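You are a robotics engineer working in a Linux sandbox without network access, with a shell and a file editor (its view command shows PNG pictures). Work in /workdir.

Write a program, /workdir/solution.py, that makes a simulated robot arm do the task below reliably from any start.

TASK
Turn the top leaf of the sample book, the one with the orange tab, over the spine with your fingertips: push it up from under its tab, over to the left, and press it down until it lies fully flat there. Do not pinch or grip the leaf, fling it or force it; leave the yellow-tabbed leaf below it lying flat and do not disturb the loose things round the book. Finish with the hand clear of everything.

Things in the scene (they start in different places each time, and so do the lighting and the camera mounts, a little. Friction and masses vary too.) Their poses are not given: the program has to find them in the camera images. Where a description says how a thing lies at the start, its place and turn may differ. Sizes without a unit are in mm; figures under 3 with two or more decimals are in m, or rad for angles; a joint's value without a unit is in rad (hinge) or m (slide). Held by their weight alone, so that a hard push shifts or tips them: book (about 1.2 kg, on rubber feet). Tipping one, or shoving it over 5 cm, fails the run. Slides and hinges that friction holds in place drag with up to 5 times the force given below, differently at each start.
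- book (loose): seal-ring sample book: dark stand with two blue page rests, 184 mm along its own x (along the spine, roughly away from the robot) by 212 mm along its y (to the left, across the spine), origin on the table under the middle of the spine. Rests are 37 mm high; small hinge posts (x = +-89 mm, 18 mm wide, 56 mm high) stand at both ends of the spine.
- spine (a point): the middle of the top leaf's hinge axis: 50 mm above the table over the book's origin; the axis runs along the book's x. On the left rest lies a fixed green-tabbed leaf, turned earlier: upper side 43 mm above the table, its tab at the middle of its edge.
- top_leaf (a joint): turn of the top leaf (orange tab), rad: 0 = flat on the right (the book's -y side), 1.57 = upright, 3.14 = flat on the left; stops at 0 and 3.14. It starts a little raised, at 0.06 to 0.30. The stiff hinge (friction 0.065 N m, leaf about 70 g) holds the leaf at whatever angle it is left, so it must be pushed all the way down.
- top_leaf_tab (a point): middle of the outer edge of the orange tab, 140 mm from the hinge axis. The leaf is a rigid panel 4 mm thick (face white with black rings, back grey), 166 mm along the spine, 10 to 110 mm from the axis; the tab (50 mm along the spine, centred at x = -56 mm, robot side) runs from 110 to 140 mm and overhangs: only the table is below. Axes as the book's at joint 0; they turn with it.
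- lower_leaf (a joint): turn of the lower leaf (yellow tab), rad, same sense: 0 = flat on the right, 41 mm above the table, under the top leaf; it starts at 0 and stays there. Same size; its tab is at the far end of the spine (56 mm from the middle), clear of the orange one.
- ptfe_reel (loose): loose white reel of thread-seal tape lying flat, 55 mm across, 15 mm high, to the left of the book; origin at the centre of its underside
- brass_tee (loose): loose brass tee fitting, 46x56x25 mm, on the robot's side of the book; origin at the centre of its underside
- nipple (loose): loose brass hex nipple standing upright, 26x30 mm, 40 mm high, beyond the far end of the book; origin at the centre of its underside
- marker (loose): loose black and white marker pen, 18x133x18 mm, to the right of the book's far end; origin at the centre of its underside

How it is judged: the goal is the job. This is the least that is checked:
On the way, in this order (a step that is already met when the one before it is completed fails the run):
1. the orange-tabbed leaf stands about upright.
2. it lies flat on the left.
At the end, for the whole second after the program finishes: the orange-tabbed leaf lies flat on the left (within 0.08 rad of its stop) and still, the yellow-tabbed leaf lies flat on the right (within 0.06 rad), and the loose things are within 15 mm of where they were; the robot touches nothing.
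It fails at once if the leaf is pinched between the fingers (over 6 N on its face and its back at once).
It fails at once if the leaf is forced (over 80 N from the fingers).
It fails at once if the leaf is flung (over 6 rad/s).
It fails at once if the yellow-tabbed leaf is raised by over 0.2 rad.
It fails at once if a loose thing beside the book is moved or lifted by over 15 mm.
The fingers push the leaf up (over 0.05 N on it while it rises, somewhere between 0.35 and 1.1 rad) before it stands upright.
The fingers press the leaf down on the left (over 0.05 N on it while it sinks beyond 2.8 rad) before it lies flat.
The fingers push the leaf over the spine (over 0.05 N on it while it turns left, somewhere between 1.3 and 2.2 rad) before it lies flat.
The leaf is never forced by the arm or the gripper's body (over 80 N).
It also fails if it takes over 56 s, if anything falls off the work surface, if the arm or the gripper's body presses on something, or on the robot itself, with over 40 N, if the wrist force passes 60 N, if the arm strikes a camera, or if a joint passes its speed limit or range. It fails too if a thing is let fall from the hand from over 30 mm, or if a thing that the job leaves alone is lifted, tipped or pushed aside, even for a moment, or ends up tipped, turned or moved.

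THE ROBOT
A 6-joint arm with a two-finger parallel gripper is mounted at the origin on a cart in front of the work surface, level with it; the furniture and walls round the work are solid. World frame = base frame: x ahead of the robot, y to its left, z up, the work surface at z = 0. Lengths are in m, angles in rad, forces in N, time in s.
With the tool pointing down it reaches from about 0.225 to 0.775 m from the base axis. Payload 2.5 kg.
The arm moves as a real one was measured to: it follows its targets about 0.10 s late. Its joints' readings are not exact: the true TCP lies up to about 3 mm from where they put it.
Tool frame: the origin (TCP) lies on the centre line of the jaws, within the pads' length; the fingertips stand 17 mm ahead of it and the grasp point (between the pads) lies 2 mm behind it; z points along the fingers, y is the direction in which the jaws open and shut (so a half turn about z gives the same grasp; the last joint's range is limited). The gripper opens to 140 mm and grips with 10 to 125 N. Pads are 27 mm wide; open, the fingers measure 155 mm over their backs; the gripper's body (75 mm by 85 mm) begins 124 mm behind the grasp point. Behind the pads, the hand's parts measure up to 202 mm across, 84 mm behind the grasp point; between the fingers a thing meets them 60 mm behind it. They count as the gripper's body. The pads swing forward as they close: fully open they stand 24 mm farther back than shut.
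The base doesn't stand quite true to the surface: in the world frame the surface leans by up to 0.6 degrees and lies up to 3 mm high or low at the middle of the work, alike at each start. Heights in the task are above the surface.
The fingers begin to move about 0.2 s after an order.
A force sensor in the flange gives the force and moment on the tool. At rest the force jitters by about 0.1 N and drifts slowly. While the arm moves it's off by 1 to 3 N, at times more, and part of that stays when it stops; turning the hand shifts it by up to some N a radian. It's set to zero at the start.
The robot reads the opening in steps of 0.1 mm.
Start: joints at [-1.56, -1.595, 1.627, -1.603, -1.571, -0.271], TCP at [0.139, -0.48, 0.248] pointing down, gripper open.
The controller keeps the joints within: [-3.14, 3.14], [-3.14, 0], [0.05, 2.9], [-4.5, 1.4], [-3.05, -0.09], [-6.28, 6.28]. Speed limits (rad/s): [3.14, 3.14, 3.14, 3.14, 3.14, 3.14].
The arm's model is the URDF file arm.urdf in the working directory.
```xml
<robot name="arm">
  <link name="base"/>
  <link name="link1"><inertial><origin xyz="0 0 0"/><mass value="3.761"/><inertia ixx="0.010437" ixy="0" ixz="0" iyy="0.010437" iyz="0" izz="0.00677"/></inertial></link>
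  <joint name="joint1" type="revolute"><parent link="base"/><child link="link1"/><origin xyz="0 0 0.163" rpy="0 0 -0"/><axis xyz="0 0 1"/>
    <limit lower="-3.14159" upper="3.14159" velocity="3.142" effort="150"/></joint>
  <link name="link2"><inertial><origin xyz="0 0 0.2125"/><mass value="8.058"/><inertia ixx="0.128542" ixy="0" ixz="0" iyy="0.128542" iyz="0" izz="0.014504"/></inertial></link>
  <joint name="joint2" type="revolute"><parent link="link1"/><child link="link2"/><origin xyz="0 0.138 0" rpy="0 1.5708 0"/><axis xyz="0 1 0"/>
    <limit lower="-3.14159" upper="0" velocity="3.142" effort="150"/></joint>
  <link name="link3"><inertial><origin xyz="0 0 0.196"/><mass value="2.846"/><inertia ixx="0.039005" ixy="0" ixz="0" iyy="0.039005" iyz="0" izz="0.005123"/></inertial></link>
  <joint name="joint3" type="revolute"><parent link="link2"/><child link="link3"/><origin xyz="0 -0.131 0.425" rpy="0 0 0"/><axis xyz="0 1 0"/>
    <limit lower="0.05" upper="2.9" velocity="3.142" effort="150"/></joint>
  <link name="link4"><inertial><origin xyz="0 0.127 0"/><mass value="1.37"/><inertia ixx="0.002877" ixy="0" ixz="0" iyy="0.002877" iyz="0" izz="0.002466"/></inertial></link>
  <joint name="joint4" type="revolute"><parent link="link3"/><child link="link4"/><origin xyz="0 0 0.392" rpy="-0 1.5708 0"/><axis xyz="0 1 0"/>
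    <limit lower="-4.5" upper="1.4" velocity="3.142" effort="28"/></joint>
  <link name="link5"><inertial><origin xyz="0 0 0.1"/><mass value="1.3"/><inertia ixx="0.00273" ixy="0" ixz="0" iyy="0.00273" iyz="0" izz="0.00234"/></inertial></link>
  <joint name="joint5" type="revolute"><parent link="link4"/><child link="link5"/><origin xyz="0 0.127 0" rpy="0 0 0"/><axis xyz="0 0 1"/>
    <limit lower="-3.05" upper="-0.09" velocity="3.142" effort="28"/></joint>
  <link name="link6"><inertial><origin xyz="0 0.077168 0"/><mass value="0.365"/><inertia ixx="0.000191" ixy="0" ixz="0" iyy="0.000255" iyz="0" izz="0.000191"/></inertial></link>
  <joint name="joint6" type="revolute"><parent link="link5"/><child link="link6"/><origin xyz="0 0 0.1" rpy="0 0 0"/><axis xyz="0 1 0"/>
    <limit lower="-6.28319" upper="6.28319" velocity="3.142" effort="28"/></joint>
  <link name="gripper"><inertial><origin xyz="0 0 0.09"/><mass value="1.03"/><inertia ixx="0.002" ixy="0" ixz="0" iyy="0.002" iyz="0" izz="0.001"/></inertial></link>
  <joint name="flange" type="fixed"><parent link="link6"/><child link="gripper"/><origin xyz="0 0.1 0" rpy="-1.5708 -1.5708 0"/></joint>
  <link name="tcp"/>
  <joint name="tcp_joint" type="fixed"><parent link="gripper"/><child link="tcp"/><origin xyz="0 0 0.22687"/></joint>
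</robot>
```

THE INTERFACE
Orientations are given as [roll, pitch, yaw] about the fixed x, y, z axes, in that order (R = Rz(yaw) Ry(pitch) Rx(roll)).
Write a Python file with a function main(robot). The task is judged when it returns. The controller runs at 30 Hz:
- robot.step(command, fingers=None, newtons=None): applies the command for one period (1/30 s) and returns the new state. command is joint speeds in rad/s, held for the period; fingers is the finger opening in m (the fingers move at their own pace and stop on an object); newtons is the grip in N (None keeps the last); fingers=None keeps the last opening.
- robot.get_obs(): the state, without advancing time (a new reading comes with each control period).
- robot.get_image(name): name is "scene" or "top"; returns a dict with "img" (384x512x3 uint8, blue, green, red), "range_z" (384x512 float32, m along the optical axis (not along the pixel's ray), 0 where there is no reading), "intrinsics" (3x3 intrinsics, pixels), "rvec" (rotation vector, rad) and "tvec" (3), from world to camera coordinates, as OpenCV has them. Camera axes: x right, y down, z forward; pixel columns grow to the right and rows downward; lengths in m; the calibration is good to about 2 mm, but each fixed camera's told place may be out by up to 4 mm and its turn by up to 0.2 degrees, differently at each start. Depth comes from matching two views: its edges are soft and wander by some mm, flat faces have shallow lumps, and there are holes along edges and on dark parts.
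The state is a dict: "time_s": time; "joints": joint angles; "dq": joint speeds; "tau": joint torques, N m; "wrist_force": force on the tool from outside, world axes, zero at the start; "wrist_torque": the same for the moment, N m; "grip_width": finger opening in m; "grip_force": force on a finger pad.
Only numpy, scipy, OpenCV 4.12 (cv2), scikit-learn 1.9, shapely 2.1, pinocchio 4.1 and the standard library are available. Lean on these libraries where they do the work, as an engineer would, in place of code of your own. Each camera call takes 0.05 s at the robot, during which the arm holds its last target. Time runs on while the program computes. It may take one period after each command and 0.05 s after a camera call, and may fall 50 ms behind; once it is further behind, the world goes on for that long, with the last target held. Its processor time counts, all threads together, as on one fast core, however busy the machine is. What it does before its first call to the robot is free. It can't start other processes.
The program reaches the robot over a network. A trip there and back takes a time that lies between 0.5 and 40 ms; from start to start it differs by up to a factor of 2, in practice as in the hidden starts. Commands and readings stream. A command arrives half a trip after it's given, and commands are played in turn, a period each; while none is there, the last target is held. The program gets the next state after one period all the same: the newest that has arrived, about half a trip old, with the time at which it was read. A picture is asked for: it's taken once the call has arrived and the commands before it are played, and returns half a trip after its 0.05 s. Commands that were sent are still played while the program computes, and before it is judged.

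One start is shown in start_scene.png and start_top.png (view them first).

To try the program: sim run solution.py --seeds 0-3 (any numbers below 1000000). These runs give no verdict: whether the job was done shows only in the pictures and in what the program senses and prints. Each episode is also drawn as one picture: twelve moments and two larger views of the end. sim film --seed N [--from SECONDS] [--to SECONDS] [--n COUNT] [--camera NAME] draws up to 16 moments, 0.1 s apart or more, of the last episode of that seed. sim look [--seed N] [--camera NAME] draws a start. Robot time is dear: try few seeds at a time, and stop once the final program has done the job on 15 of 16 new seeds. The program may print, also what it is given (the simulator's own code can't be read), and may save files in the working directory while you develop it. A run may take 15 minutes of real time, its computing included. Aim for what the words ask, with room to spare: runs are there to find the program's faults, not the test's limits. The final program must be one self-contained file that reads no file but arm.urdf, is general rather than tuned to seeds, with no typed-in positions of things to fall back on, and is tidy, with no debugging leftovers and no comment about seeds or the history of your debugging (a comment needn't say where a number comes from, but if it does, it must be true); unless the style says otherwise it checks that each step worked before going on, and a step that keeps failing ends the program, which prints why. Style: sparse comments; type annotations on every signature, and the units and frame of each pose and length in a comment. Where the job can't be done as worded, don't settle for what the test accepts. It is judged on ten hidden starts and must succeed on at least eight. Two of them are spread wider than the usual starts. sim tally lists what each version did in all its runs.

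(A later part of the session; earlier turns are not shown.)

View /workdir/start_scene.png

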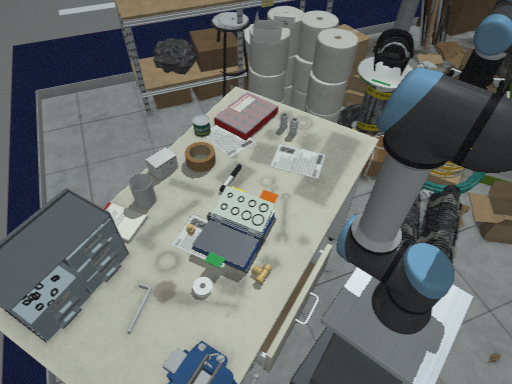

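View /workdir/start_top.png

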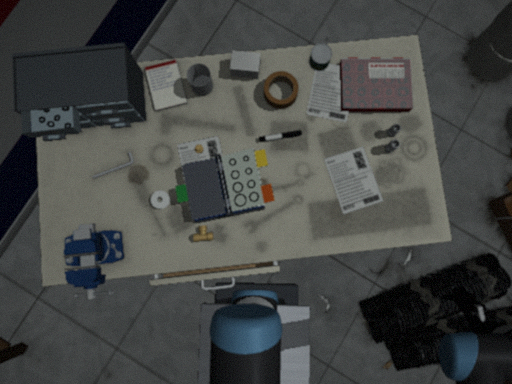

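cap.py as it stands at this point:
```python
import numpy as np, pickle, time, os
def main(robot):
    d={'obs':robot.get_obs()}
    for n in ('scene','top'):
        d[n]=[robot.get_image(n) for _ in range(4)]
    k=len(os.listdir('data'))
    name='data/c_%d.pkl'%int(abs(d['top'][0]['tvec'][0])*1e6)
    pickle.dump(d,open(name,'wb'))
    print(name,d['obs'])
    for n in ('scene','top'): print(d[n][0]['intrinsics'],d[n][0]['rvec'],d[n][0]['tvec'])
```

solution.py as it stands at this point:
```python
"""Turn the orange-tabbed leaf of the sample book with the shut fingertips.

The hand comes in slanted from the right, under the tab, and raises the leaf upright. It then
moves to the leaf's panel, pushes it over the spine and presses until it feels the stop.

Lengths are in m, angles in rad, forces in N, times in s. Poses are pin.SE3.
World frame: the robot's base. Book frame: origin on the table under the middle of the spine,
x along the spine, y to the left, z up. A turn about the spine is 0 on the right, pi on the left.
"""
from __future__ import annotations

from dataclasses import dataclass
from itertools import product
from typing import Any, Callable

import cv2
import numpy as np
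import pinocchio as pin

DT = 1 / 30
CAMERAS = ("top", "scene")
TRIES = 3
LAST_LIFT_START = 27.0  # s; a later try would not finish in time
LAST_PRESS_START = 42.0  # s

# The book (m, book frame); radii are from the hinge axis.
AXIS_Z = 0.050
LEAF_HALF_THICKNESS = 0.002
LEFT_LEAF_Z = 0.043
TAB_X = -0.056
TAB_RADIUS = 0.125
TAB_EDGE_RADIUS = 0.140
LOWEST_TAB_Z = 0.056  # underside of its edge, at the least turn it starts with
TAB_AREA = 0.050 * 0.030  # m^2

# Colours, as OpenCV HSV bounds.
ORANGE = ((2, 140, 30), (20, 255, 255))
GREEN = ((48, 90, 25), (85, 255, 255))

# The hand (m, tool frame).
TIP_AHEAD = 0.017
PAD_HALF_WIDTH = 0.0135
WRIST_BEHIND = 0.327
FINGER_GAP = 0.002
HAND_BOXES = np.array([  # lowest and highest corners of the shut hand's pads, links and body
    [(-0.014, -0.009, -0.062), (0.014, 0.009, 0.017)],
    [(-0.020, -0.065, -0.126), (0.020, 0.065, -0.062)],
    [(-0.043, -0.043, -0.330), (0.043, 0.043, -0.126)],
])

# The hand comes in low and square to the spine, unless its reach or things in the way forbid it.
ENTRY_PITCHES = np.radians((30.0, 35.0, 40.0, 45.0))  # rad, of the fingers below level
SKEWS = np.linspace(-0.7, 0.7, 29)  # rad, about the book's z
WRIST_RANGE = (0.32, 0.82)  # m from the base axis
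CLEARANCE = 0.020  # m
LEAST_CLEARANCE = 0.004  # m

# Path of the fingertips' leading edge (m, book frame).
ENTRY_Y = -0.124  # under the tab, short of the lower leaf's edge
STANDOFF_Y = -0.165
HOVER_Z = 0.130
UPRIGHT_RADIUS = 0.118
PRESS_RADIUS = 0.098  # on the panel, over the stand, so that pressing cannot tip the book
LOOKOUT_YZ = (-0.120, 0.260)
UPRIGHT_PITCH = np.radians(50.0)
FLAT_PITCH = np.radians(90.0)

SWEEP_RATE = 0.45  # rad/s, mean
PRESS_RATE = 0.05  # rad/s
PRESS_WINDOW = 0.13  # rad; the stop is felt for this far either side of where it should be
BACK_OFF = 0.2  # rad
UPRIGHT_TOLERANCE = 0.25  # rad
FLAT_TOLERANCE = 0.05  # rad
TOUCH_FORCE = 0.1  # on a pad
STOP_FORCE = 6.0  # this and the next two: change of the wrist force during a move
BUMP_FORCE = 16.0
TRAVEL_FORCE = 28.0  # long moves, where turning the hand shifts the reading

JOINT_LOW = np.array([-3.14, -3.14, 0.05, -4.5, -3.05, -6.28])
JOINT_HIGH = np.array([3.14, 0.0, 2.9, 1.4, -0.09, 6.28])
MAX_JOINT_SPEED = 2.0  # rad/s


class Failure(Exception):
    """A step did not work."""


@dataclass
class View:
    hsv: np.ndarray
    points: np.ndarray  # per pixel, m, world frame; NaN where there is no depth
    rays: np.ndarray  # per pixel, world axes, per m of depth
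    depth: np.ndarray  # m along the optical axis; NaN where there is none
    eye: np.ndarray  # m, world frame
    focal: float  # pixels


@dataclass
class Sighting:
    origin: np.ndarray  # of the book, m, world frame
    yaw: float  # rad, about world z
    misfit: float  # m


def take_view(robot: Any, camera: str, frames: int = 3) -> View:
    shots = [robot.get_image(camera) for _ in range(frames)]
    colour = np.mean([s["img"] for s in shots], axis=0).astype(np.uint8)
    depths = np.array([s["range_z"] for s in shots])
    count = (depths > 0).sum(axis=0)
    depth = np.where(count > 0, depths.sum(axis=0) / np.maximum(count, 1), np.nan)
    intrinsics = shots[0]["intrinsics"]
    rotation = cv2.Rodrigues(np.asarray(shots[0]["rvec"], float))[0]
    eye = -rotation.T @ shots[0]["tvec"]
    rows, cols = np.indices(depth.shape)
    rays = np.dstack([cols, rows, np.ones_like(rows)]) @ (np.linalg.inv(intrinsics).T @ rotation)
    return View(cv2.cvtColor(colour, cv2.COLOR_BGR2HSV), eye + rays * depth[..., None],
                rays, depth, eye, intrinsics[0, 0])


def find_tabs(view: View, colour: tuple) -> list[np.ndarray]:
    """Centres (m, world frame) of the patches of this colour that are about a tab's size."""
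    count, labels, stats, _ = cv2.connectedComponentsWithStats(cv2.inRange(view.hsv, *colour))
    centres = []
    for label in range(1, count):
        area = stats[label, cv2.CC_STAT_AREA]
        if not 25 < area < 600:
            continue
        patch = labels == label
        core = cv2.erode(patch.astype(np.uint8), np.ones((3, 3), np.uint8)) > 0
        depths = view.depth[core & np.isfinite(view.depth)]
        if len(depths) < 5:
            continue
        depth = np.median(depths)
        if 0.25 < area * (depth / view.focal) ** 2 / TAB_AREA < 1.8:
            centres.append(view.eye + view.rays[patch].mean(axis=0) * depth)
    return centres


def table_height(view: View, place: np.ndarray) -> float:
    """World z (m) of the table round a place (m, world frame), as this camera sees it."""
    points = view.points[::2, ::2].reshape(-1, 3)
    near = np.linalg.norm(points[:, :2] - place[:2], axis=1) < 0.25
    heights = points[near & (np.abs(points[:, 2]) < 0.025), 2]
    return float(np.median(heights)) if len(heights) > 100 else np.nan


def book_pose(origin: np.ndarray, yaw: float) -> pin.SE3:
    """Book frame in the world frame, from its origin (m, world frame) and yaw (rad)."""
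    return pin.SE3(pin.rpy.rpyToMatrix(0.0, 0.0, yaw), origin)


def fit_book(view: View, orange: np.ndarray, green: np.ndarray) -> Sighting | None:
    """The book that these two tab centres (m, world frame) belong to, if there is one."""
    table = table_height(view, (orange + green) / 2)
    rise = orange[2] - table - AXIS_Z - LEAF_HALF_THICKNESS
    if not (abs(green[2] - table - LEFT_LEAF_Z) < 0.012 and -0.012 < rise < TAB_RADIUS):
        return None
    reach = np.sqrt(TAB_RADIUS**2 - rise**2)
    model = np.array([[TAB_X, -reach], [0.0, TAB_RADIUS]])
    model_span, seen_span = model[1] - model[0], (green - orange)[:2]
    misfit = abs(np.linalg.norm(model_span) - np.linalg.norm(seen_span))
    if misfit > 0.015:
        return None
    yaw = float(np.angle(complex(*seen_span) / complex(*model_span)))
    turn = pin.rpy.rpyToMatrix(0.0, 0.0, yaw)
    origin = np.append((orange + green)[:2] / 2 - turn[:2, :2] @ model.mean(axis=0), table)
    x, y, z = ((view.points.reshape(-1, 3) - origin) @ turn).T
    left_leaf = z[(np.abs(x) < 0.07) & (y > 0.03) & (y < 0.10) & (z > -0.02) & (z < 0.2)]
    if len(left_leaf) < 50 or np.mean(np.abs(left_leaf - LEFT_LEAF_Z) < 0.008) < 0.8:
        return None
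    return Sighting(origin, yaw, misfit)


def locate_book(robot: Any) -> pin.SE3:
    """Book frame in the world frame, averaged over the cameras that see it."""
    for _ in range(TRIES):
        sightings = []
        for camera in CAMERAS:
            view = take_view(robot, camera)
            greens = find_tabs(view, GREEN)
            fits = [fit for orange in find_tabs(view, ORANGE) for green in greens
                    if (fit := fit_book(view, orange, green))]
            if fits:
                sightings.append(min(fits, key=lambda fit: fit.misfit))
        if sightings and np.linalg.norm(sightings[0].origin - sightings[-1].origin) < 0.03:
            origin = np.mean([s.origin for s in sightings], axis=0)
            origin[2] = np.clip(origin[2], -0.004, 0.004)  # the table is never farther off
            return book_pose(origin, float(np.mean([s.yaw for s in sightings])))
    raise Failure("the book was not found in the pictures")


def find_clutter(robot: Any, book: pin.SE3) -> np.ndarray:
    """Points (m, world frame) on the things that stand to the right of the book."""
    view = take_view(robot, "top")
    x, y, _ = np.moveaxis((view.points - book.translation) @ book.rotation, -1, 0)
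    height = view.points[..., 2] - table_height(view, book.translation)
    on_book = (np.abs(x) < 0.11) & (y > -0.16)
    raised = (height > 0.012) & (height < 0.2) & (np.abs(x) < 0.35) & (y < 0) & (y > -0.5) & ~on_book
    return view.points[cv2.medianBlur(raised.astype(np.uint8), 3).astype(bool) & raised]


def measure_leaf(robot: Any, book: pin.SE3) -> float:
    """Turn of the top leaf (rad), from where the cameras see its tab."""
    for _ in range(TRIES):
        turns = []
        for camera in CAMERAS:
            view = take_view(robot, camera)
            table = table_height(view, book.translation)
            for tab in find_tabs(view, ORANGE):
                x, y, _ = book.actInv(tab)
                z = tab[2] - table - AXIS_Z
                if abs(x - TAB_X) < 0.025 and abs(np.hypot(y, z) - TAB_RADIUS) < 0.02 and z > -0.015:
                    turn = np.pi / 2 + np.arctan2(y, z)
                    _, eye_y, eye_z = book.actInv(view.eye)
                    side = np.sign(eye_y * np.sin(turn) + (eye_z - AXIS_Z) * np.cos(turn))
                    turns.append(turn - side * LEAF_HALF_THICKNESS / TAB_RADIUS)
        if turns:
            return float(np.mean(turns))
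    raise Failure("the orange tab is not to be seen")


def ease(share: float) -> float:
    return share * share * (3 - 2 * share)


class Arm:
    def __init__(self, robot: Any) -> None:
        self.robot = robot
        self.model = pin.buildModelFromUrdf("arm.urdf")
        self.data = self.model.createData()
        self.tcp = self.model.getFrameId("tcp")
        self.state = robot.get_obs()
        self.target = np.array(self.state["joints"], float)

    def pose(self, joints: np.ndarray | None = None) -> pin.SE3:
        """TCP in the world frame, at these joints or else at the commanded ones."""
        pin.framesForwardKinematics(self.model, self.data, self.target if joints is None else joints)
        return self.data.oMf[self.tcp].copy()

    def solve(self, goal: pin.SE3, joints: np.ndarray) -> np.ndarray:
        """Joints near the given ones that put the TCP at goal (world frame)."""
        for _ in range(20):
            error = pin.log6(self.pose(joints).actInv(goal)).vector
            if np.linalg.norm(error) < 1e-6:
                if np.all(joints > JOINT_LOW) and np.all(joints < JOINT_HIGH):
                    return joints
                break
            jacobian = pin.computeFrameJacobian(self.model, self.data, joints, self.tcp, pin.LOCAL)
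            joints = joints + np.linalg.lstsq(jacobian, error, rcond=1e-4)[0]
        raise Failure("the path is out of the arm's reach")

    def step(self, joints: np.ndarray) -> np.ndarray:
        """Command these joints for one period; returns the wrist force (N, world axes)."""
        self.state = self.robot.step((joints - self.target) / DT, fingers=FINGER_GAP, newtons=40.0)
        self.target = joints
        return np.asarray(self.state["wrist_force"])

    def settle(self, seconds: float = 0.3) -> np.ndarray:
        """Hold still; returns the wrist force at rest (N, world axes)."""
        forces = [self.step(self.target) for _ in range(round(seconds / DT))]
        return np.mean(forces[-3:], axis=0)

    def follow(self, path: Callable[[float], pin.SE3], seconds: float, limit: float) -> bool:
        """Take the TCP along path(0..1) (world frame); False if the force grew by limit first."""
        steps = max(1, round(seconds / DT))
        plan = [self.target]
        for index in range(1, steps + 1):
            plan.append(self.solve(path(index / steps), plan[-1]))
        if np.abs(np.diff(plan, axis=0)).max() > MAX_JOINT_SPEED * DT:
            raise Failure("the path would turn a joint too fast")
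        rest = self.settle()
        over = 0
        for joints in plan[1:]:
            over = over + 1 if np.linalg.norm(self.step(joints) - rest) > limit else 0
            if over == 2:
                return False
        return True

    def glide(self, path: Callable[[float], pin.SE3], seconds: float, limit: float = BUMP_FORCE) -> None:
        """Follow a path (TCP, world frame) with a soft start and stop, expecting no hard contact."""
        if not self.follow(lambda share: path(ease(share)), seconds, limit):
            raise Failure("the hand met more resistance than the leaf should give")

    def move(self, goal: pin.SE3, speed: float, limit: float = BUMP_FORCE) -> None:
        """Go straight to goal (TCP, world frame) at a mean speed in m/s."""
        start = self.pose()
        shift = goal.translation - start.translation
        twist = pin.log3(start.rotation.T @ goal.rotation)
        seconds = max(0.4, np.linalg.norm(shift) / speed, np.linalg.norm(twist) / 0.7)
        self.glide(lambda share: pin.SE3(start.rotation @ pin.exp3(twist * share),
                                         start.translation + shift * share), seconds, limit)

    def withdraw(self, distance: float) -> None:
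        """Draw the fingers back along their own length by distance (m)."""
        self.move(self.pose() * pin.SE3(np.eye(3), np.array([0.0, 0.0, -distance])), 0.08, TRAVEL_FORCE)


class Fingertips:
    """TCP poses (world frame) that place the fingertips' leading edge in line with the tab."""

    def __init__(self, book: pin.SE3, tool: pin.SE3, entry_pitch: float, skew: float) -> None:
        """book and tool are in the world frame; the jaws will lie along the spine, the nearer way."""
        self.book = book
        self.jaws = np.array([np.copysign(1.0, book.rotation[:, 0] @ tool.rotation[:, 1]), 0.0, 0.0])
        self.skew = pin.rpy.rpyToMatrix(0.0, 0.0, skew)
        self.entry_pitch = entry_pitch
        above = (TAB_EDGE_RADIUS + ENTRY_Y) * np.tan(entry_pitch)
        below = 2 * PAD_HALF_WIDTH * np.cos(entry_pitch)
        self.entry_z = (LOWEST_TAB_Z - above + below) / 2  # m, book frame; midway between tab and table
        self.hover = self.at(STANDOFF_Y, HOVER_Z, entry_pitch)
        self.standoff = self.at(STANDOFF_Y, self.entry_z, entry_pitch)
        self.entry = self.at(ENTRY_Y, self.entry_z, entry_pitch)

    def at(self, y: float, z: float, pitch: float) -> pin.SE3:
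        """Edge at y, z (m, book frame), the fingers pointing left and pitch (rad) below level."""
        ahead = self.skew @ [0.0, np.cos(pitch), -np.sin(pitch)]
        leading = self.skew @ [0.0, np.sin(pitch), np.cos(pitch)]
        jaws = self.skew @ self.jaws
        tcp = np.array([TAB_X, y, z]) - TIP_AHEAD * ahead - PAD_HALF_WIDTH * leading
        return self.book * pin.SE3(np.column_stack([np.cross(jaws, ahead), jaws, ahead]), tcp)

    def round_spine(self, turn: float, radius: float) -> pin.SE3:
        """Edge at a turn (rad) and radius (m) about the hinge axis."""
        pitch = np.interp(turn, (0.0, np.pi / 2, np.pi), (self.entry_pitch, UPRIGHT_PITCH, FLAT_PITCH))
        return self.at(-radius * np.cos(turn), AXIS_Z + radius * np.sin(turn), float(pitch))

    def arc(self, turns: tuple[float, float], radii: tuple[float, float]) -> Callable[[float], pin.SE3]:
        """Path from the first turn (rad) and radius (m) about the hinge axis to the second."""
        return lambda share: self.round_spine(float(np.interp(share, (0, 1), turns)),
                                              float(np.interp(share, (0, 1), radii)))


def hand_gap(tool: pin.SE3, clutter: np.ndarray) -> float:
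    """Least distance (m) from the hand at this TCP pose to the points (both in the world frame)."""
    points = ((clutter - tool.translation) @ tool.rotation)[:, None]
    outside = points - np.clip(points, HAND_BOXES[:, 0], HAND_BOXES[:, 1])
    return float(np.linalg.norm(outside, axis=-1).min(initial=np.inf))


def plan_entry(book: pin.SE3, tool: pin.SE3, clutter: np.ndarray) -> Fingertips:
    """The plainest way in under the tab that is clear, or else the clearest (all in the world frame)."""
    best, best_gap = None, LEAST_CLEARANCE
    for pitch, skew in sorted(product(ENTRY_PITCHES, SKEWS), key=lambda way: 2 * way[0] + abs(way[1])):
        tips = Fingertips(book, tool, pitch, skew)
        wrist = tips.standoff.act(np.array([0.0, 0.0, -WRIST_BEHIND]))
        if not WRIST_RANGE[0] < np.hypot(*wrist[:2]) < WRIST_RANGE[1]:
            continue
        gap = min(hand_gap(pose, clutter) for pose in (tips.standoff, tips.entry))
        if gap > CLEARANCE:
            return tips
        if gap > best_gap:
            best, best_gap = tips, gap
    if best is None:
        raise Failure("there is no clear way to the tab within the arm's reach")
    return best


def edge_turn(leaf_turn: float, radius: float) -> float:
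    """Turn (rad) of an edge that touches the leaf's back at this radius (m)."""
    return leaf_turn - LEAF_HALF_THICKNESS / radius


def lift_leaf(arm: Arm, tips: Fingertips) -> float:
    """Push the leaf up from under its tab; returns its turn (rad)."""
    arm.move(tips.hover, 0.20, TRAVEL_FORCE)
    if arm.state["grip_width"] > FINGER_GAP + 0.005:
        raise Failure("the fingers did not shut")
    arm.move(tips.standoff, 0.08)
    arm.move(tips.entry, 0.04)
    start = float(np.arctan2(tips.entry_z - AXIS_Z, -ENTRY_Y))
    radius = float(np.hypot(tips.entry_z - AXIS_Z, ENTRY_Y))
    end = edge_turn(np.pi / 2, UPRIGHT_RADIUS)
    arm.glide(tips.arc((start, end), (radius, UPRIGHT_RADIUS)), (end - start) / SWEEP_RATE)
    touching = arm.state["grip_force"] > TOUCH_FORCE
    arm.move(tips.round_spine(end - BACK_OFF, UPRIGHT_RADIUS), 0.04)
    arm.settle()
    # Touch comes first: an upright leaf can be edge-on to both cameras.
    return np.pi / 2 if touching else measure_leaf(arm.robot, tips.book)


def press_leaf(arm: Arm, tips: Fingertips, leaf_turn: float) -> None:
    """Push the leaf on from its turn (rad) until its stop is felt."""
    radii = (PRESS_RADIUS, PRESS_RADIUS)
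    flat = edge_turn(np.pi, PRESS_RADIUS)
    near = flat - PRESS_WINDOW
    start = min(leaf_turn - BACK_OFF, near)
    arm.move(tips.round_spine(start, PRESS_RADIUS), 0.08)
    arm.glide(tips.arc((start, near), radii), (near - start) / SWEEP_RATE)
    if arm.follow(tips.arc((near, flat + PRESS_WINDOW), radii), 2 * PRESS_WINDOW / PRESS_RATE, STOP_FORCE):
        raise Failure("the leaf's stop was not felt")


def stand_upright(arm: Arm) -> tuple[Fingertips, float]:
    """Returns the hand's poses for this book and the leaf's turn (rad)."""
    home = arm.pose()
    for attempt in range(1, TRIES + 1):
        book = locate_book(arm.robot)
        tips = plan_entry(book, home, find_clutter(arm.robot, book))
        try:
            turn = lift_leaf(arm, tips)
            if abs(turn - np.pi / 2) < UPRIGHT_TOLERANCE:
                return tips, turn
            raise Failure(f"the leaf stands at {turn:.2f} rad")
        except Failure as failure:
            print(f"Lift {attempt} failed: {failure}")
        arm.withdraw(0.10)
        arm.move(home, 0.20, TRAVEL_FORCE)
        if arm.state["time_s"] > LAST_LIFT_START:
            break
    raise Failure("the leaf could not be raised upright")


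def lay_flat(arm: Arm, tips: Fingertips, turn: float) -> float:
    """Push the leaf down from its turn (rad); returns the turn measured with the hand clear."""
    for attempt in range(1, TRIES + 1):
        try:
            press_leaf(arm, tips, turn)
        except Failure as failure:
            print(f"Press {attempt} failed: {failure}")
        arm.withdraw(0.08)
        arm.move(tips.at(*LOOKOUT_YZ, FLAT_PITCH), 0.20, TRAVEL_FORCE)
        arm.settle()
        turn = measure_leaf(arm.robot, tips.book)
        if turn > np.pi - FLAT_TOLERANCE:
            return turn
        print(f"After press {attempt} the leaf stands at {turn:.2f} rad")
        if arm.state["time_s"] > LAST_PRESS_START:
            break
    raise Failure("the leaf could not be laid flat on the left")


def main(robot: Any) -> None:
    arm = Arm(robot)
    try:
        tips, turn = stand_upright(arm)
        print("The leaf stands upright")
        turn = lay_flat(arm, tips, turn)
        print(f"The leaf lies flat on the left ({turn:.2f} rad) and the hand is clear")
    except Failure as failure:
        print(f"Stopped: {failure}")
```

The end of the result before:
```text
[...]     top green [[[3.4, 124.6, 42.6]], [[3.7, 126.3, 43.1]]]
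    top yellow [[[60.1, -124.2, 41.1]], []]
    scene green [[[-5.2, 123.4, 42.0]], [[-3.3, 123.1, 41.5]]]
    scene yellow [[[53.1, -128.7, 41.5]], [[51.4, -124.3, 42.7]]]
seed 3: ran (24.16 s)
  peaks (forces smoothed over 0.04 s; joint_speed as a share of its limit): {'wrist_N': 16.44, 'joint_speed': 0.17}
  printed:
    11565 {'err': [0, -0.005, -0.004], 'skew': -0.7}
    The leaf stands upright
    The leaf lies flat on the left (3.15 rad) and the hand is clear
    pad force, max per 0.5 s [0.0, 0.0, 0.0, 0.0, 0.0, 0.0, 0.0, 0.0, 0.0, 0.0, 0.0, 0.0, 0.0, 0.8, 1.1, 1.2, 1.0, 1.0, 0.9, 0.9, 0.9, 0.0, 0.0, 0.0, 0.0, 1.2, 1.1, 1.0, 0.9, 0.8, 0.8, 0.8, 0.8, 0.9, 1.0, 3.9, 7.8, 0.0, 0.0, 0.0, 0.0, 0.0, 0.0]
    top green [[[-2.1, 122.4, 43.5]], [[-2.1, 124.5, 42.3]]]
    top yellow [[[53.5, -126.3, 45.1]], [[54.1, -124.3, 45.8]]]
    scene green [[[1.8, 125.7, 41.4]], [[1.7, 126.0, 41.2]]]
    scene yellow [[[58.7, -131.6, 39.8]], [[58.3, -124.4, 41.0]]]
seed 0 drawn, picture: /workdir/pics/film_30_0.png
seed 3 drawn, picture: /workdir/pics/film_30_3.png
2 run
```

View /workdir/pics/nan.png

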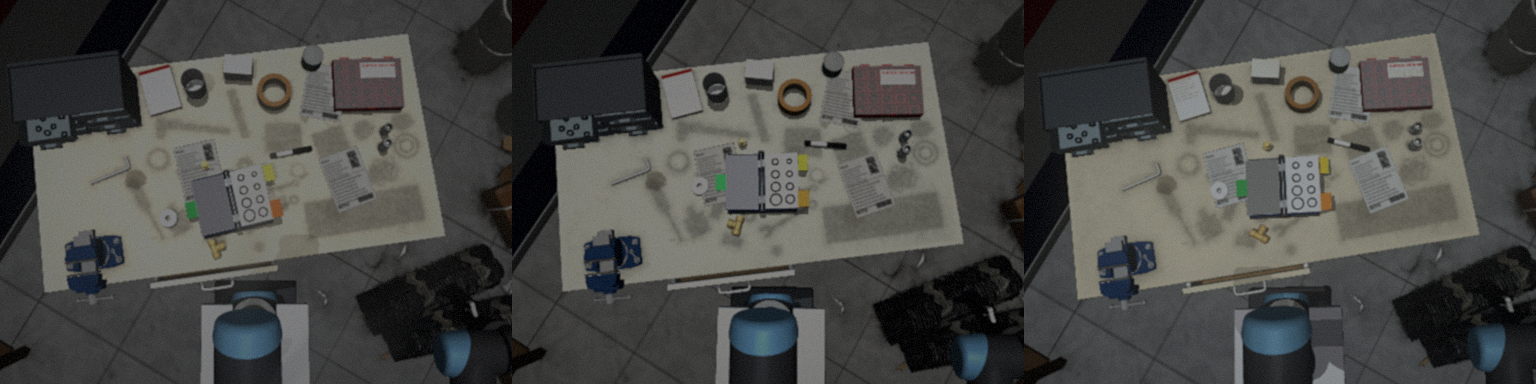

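```bash
cd /workdir; rm -f data/log_*; sed -i "s#name='data/c_#name='data/h_#; /for n in ('scene','top'): print/d; s/print(name,d\['obs'\])/print(name)/" cap.py; sim run cap.py --seeds 219,243,245 | grep h_; cat > v3.py <<'E'
import pickle,glob,numpy as np,cv2,solution as S
class R:
    def __init__(s,d): s.d=d;s.i=0
    def get_image(s,n): s.i+=1; return s.d[n][s.i%4]
T=[]
for f in sorted(glob.glob('data/h_*')):
    r=R(pickle.load(open(f,'rb')))
    for c in S.CAMERAS:
        v=S.take_view(r,c);P=v.points
        m=((v.hsv[...,1]>90)&(v.hsv[...,0]<90)&(P[...,2]>.03)&(P[...,2]<.12)&(P[...,0]<.7)&(abs(P[...,1])<.35)).astype(np.uint8)
        N,L,st,ce=cv2.connectedComponentsWithStats(m)
        print(f,c,[(int(st[i,4]),np.median(v.hsv[L==i],0).tolist(),round(float(np.median(P[L==i,2])),3)) for i in range(1,N) if st[i,4]>35])
        print('    fits',[S.fit_book(v,o,g) for o in S.find_tabs(v,S.ORANGE) for g in S.find_tabs(v,S.GREEN)])
        T.append(r.d[c][0]['img'][100:300,130:380])
cv2.imwrite('pics/h.png',cv2.resize(np.vstack([np.hstack(T[::2]),np.hstack(T[1::2])]),None,fx=2,fy=2))
E
python v3.py
```

View /workdir/pics/h.png

```text
    data/h_32124.pkl
    data/h_19830.pkl
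    data/h_3916.pkl
data/h_19830.pkl top [(144, [30.0, 161.0, 130.0], 0.044), (144, [68.0, 155.0, 126.0], 0.043), (187, [21.0, 165.0, 128.0], 0.063)]
    fits [None]
data/h_19830.pkl scene [(45, [30.0, 166.0, 203.0], 0.043), (127, [17.0, 167.0, 202.0], 0.062), (146, [67.0, 143.0, 167.0], 0.042)]
    fits [Sighting(origin=array([ 5.21135777e-01,  3.41257898e-02, -3.02519436e-04]), yaw=0.033508299780846254, misfit=np.float64(0.003205643711917061))]
data/h_32124.pkl top [(154, [30.0, 126.0, 125.0], 0.046), (184, [12.0, 160.0, 122.0], 0.086), (142, [67.0, 148.0, 104.0], 0.043)]
    fits [Sighting(origin=array([0.4557759 , 0.06822585, 0.00232632]), yaw=0.22865756142843652, misfit=np.float64(0.0031895418967543276))]
data/h_32124.pkl scene [(144, [15.0, 161.0, 193.0], 0.075), (150, [67.0, 142.0, 148.0], 0.033)]
    fits [Sighting(origin=array([ 0.45657232,  0.0664709 , -0.00934388]), yaw=0.22729281613230087, misfit=np.float64(0.001062859452176601))]
data/h_3916.pkl top [(124, [26.0, 161.0, 141.0], 0.038), (126, [66.0, 140.0, 114.0], 0.036), (163, [15.0, 166.0, 139.0], 0.061)]
    fits [Sighting(origin=array([ 0.51071785,  0.00433551, -0.00688893]), yaw=0.020413043145942274, misfit=np.float64(0.0014479831141496757))]
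data/h_3916.pkl scene [(126, [16.0, 205.0, 186.0], 0.067), (144, [69.0, 173.0, 140.0], 0.046)]
    fits [Sighting(origin=array([0.51044423, 0.00406184, 0.00264999]), yaw=0.023481247783016194, misfit=np.float64(0.002775383313840085))]
```

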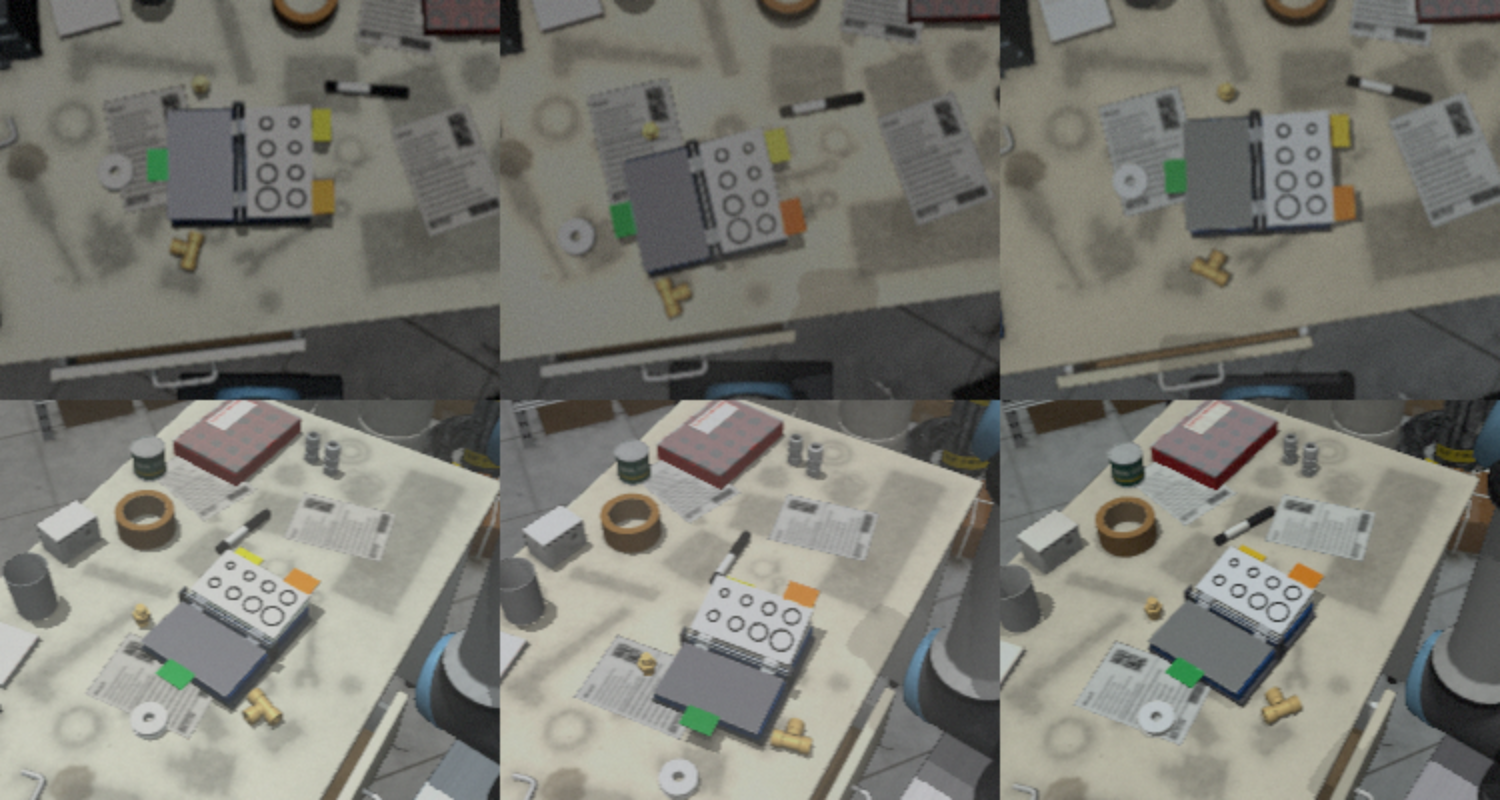

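```bash
cd /workdir; cat > v5.py <<'E'
import pickle,glob,numpy as np,solution as S
class R:
    def __init__(s,d): s.d=d;s.i=0
    def get_image(s,n): s.i+=1; return s.d[n][s.i%4]
for f in sorted(glob.glob('data/*.pkl')):
    r=R(pickle.load(open(f,'rb')));o=[]
    for c in S.CAMERAS:
        v=S.take_view(r,c)
        o.append([None if (t:=S.fit_book(v,o_,g)) is None else (*(t.origin*1e3).round(1).tolist(),round(t.yaw,3)) for o_ in S.find_tabs(v,S.ORANGE) for g in S.find_tabs(v,S.GREEN)])
    print(f[5:],o,round(S.measure_leaf(r,S.locate_book(r)),3))
E
python v5.py; python - <<'E'
s=open('solution.py').read()
def rep(a,b):
    global s
    assert a in s,a
    s=s.replace(a,b)
rep('''# Colours, as OpenCV HSV bounds.
ORANGE = ((2, 140, 30), (20, 255, 255))''','''# Colours, as OpenCV HSV bounds. Strong light turns orange yellowish; height tells the tabs apart.
ORANGE = ((2, 115, 30), (27, 255, 255))''')
rep('''    count, labels, stats, _ = cv2.connectedComponentsWithStats(cv2.inRange(view.hsv, *colour))
''','''    mask = cv2.inRange(view.hsv, *colour)
    mask[view.points[..., 2] < BELOW_TABS_Z] = 0
    count, labels, stats, _ = cv2.connectedComponentsWithStats(mask)
''')
rep("TAB_AREA =","BELOW_TABS_Z = 0.026\nTAB_AREA =")
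rep("-0.012 < rise","-0.002 < rise")
open('solution.py','w').write(s)
E
echo; python v5.py
```

```text
h_19830.pkl [[None], [(521.1, 34.1, -0.3, 0.034)]] 0.083
h_32124.pkl [[(455.8, 68.2, 2.3, 0.229)], [(456.6, 66.5, -9.3, 0.227)]] 0.277
h_3916.pkl [[(510.7, 4.3, -6.9, 0.02)], [(510.4, 4.1, 2.6, 0.023)]] 0.125
s0.pkl [[(587.0, 25.3, 0.3, -0.336)], [(578.6, 26.9, -1.0, -0.342)]] 0.063
s1.pkl [[(551.2, 42.5, -2.7, -0.104), None], [None, (557.3, 38.7, -6.5, -0.098)]] 0.236
s2.pkl [[(563.2, 84.1, 0.2, 0.021), None], [(559.7, 87.9, -7.0, 0.02)]] 0.139
s3.pkl [[(466.1, 85.0, 2.1, 0.316)], [(468.7, 88.4, -2.4, 0.316)]] 0.061
s4.pkl [[(561.3, 140.8, -8.4, -0.19), None], [(561.1, 142.5, 1.1, -0.187)]] 0.232
s5.pkl [[(478.2, 167.1, -2.7, 0.364), None], [(481.0, 168.8, 0.5, 0.367)]] 0.193

h_19830.pkl [[(523.1, 37.7, 1.1, 0.033)], [(520.6, 34.3, -0.3, 0.036)]] 0.092
h_32124.pkl [[(456.2, 67.6, 2.3, 0.225)], [None, (456.3, 66.1, -9.3, 0.232)]] 0.277
h_3916.pkl [[None, (511.4, 3.0, -6.9, 0.011)], [(509.8, 3.9, 2.7, 0.026)]] 0.125
s0.pkl [[None, (587.7, 25.0, 0.3, -0.336)], [None, (578.4, 26.4, -1.0, -0.337)]] 0.06
s1.pkl [[None, (551.7, 42.6, -2.7, -0.105)], [(556.6, 38.4, -6.5, -0.095)]] 0.237
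s2.pkl [[None, (564.0, 84.2, 0.2, 0.025)], [None, (559.4, 87.2, -7.0, 0.021)]] 0.139
s3.pkl [[None, (466.2, 84.6, 2.1, 0.313)], [None, (468.5, 87.9, -2.4, 0.32)]] 0.058
s4.pkl [[(561.6, 138.9, -8.4, -0.197)], [(561.1, 142.3, 1.1, -0.186)]] 0.231
s5.pkl [[(478.3, 166.8, -2.7, 0.366)], [(480.5, 168.6, 0.5, 0.369)]] 0.192
```

```bash
cd /workdir; sed -i 's/BELOW_TABS_Z = 0.026/BELOW_TABS_Z = 0.015/; s/height tells the tabs apart/height tells the tabs apart/' solution.py; python v5.py; sim run solution.py --seeds 211,213,220,235,240,243,257,259 | grep -v drawn
```

```text
h_19830.pkl [[(523.1, 37.8, 1.1, 0.033)], [(521.0, 34.3, -0.3, 0.034)]] 0.092
h_32124.pkl [[(455.9, 68.2, 2.3, 0.228)], [None, (456.7, 66.5, -9.3, 0.228)]] 0.276
h_3916.pkl [[None, (511.0, 3.7, -6.9, 0.018)], [(510.3, 4.1, 2.7, 0.024)]] 0.124
s0.pkl [[None, (587.0, 25.2, 0.3, -0.335), None], [None, (578.8, 26.4, -1.0, -0.338)]] 0.059
s1.pkl [[None, None, (551.3, 42.8, -2.7, -0.104), None], [(557.2, 38.7, -6.4, -0.099)]] 0.236
s2.pkl [[None, (563.5, 84.3, 0.2, 0.023), None], [None, (559.5, 87.6, -7.0, 0.021)]] 0.137
s3.pkl [[None, (466.0, 85.0, 2.1, 0.316)], [None, (468.9, 88.2, -2.4, 0.319)]] 0.058
s4.pkl [[(561.6, 139.9, -8.4, -0.193)], [(561.2, 142.5, 1.1, -0.186)]] 0.23
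s5.pkl [[(478.4, 167.1, -2.7, 0.365)], [(480.8, 168.7, 0.5, 0.367)]] 0.192
seed 211: ran (23.9 s)
  peaks (forces smoothed over 0.04 s; joint_speed as a share of its limit): {'wrist_N': 17.57, 'joint_speed': 0.22}
  printed:
    The leaf stands upright
    The leaf lies flat on the left (3.14 rad) and the hand is clear
seed 213: ran (24.68 s)
  peaks (forces smoothed over 0.04 s; joint_speed as a share of its limit): {'wrist_N': 13.31, 'joint_speed': 0.15}
  printed:
    The leaf stands upright
    The leaf lies flat on the left (3.15 rad) and the hand is clear
seed 220: ran (23.88 s)
  peaks (forces smoothed over 0.04 s; joint_speed as a share of its limit): {'wrist_N': 14.67, 'joint_speed': 0.19}
  printed:
    The leaf stands upright
    The leaf lies flat on the left (3.15 rad) and the hand is clear
seed 235: ran (23.91 s)
  peaks (forces smoothed over 0.04 s; joint_speed as a share of its limit): {'wrist_N': 16.2, 'joint_speed': 0.2}
  printed:
    The leaf stands upright
    The leaf lies flat on the left (3.16 rad) and the hand is clear
seed 240: ran (23.07 s)
  peaks (forces smoothed over 0.04 s; joint_speed as a share of its limit): {'wrist_N': 17.12, 'joint_speed': 0.19}
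  printed:
    The leaf stands upright
    The leaf lies flat on the left (3.15 rad) and the hand is clear
seed 243: ran (24.27 s)
  peaks (forces smoothed over 0.04 s; joint_speed as a share of its limit): {'wrist_N': 16.09, 'joint_speed': 0.17}
  printed:
    The leaf stands upright
    The leaf lies flat on the left (3.15 rad) and the hand is clear
seed 257: ran (23.99 s)
  peaks (forces smoothed over 0.04 s; joint_speed as a share of its limit): {'wrist_N': 15.74, 'joint_speed': 0.21}
  printed:
    The leaf stands upright
    The leaf lies flat on the left (3.14 rad) and the hand is clear
seed 259: ran (23.42 s)
  peaks (forces smoothed over 0.04 s; joint_speed as a share of its limit): {'wrist_N': 15.67, 'joint_speed': 0.2}
  printed:
    The leaf stands upright
    The leaf lies flat on the left (3.14 rad) and the hand is clear
8 run
```

```bash
cd /workdir; sim run solution.py --seeds 300-307 | grep -v drawn; python - <<'E'
import cv2,glob,numpy as np
T=[]
for s in [211,213,220,235,240,243,257,259,*range(300,308)]:
    im=cv2.imread(glob.glob(f'pics/film_*_{s}.png')[0])
    a=cv2.resize(im[50:180,70:220],(300,260),interpolation=cv2.INTER_CUBIC); b=im[675+100:675+360,600+140:600+440].copy()
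    cv2.putText(a,str(s),(4,20),0,.7,(0,255,255),2);T.append(np.hstack([a,b]))
for k in (0,1): cv2.imwrite(f'pics/sum{k}.png',np.vstack([np.hstack(T[8*k+i:8*k+i+2]) for i in range(0,8,2)]))
E
sim tally; sed -n 1,85p solution.py; grep -n "DBG\|seed\|open(\|np.save" solution.py
```

View /workdir/pics/sum0.png

View /workdir/pics/sum1.png

```text
seed 300: ran (24.55 s)
  peaks (forces smoothed over 0.04 s; joint_speed as a share of its limit): {'wrist_N': 19.61, 'joint_speed': 0.16}
  printed:
    The leaf stands upright
    The leaf lies flat on the left (3.15 rad) and the hand is clear
seed 301: ran (24.0 s)
  peaks (forces smoothed over 0.04 s; joint_speed as a share of its limit): {'wrist_N': 19.07, 'joint_speed': 0.23}
  printed:
    The leaf stands upright
    The leaf lies flat on the left (3.15 rad) and the hand is clear
seed 302: ran (23.52 s)
  peaks (forces smoothed over 0.04 s; joint_speed as a share of its limit): {'wrist_N': 15.99, 'joint_speed': 0.17}
  printed:
    The leaf stands upright
    The leaf lies flat on the left (3.15 rad) and the hand is clear
seed 303: ran (22.89 s)
  peaks (forces smoothed over 0.04 s; joint_speed as a share of its limit): {'wrist_N': 16.17, 'joint_speed': 0.19}
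  printed:
    The leaf stands upright
    The leaf lies flat on the left (3.15 rad) and the hand is clear
seed 304: ran (25.28 s)
  peaks (forces smoothed over 0.04 s; joint_speed as a share of its limit): {'wrist_N': 15.28, 'joint_speed': 0.15}
  printed:
    The leaf stands upright
    The leaf lies flat on the left (3.15 rad) and the hand is clear
seed 305: ran (24.1 s)
  peaks (forces smoothed over 0.04 s; joint_speed as a share of its limit): {'wrist_N': 14.91, 'joint_speed': 0.17}
  printed:
    The leaf stands upright
    The leaf lies flat on the left (3.14 rad) and the hand is clear
seed 306: ran (24.31 s)
  peaks (forces smoothed over 0.04 s; joint_speed as a share of its limit): {'wrist_N': 20.2, 'joint_speed': 0.22}
  printed:
    The leaf stands upright
    The leaf lies flat on the left (3.15 rad) and the hand is clear
seed 307: ran (23.52 s)
  peaks (forces smoothed over 0.04 s; joint_speed as a share of its limit): {'wrist_N': 15.36, 'joint_speed': 0.16}
  printed:
    The leaf stands upright
    The leaf lies flat on the left (3.15 rad) and the hand is clear
8 run
version 1, cap.py: 6 runs, on seeds 0-5; peak wrist force 0 N, highest fall 0 mm, largest shift of a thing to be left alone 0 mm
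version 2, solution.py: 2 runs, on seeds 0-1; peak wrist force 17 N, highest fall 0 mm, largest shift of a thing to be left alone 0 mm
version 3, trial.py: 4 runs, on seeds 0-1,3-4; peak wrist force 19 N, highest fall 0 mm, largest shift of a thing to be left alone 0 mm
version 4, solution.py: 16 runs, on seeds 100-115; peak wrist force 20 N, highest fall 0 mm, largest shift of a thing to be left alone 0 mm
version 5, trial.py: 2 runs, on seeds 0,3; peak wrist force 16 N, highest fall 0 mm, largest shift of a thing to be left alone 0 mm
version 6, cap.py: 3 runs, on seeds 219,243,245; peak wrist force 0 N, highest fall 0 mm, largest shift of a thing to be left alone 0 mm
version 7, solution.py as it stands: 16 runs, on seeds 211,213,220,235,240,243,257,259,300-307; peak wrist force 20 N, highest fall 0 mm, largest shift of a thing to be left alone 0 mm
"""Turn the orange-tabbed leaf of the sample book with the shut fingertips.

The hand comes in slanted from the right, under the tab, and raises the leaf upright. It then
moves to the leaf's panel, pushes it over the spine and presses until it feels the stop.

Lengths are in m, angles in rad, forces in N, times in s. Poses are pin.SE3.
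World frame: the robot's base. Book frame: origin on the table under the middle of the spine,
x along the spine, y to the left, z up. A turn about the spine is 0 on the right, pi on the left.
"""
from __future__ import annotations

from dataclasses import dataclass
from itertools import product
from typing import Any, Callable

import cv2
import numpy as np
import pinocchio as pin

DT = 1 / 30
CAMERAS = ("top", "scene")
TRIES = 3
LAST_LIFT_START = 27.0  # s; a later try would not finish in time
LAST_PRESS_START = 42.0  # s

# The book (m, book frame); radii are from the hinge axis.
AXIS_Z = 0.050
LEAF_HALF_THICKNESS = 0.002
LEFT_LEAF_Z = 0.043
TAB_X = -0.056
TAB_RADIUS = 0.125
TAB_EDGE_RADIUS = 0.140
LOWEST_TAB_Z = 0.056  # underside of its edge, at the least turn it starts with
BELOW_TABS_Z = 0.015
TAB_AREA = 0.050 * 0.030  # m^2

# Colours, as OpenCV HSV bounds. Strong light turns orange yellowish; height tells the tabs apart.
ORANGE = ((2, 115, 30), (27, 255, 255))
GREEN = ((48, 90, 25), (85, 255, 255))

# The hand (m, tool frame).
TIP_AHEAD = 0.017
PAD_HALF_WIDTH = 0.0135
WRIST_BEHIND = 0.327
FINGER_GAP = 0.002
HAND_BOXES = np.array([  # lowest and highest corners of the shut hand's pads, links and body
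    [(-0.014, -0.009, -0.062), (0.014, 0.009, 0.017)],
    [(-0.020, -0.065, -0.126), (0.020, 0.065, -0.062)],
    [(-0.043, -0.043, -0.330), (0.043, 0.043, -0.126)],
])

# The hand comes in low and square to the spine, unless its reach or things in the way forbid it.
ENTRY_PITCHES = np.radians((30.0, 35.0, 40.0, 45.0))  # rad, of the fingers below level
SKEWS = np.linspace(-0.7, 0.7, 29)  # rad, about the book's z
WRIST_RANGE = (0.32, 0.82)  # m from the base axis
CLEARANCE = 0.020  # m
LEAST_CLEARANCE = 0.004  # m

# Path of the fingertips' leading edge (m, book frame).
ENTRY_Y = -0.124  # under the tab, short of the lower leaf's edge
STANDOFF_Y = -0.165
HOVER_Z = 0.130
UPRIGHT_RADIUS = 0.118
PRESS_RADIUS = 0.098  # on the panel, over the stand, so that pressing cannot tip the book
LOOKOUT_YZ = (-0.120, 0.260)
UPRIGHT_PITCH = np.radians(50.0)
FLAT_PITCH = np.radians(90.0)

SWEEP_RATE = 0.45  # rad/s, mean
PRESS_RATE = 0.05  # rad/s
PRESS_WINDOW = 0.13  # rad; the stop is felt for this far either side of where it should be
BACK_OFF = 0.2  # rad
UPRIGHT_TOLERANCE = 0.25  # rad
FLAT_TOLERANCE = 0.05  # rad
TOUCH_FORCE = 0.1  # on a pad
STOP_FORCE = 6.0  # this and the next two: change of the wrist force during a move
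BUMP_FORCE = 16.0
TRAVEL_FORCE = 28.0  # long moves, where turning the hand shifts the reading

JOINT_LOW = np.array([-3.14, -3.14, 0.05, -4.5, -3.05, -6.28])
JOINT_HIGH = np.array([3.14, 0.0, 2.9, 1.4, -0.09, 6.28])
MAX_JOINT_SPEED = 2.0  # rad/s


class Failure(Exception):
```

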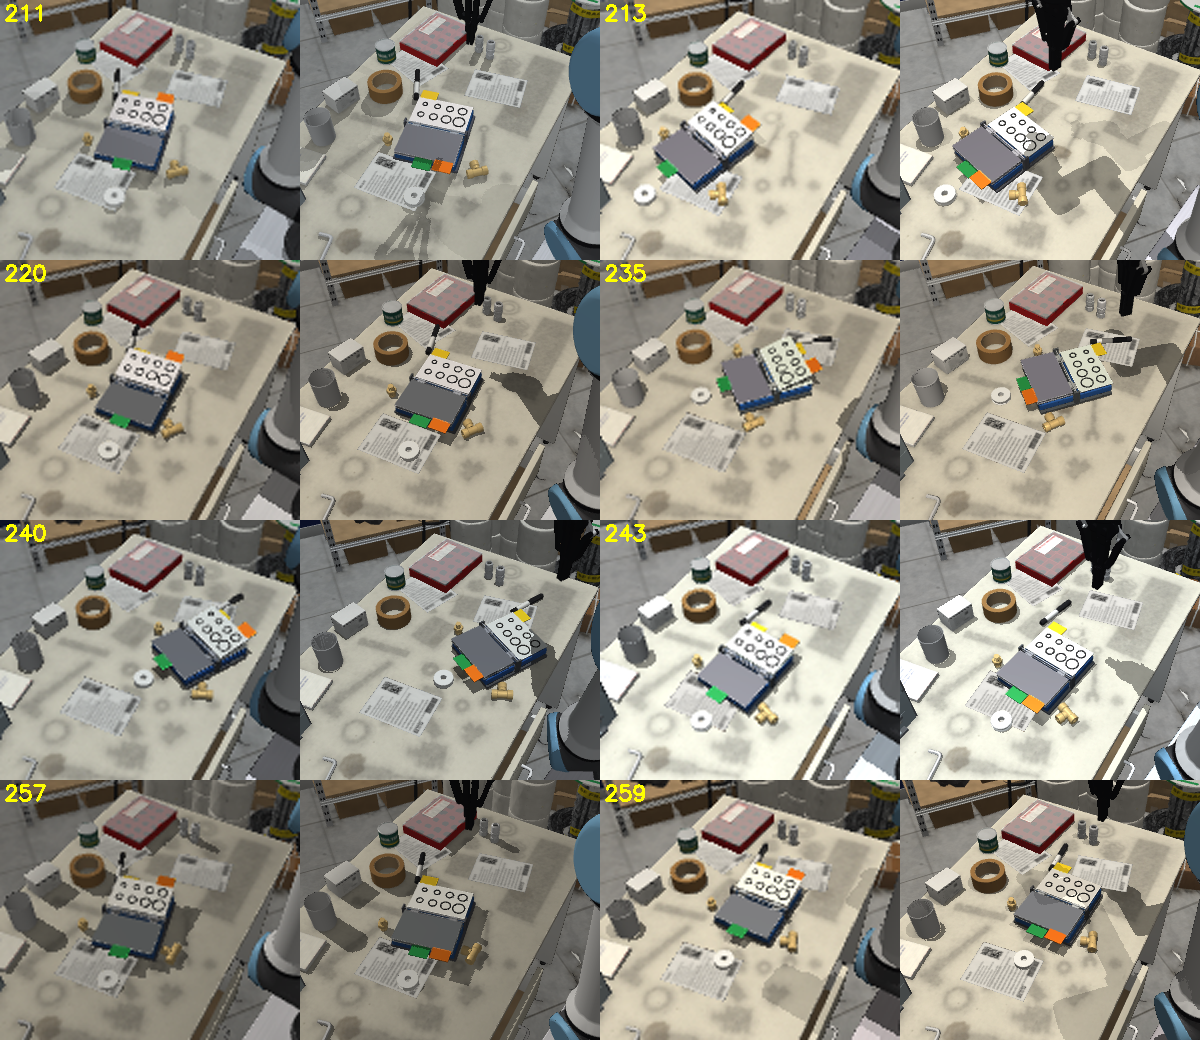

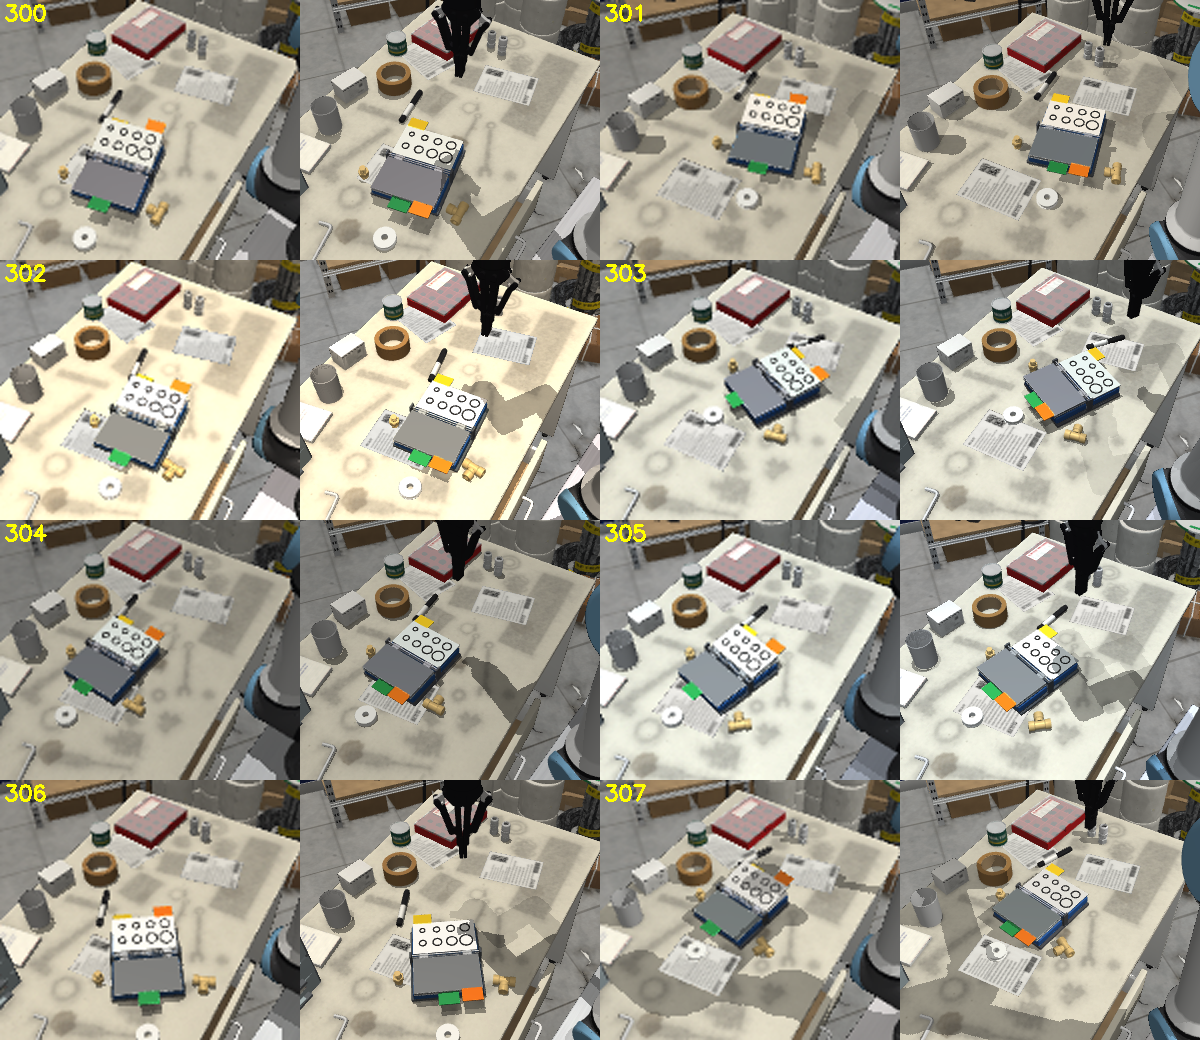

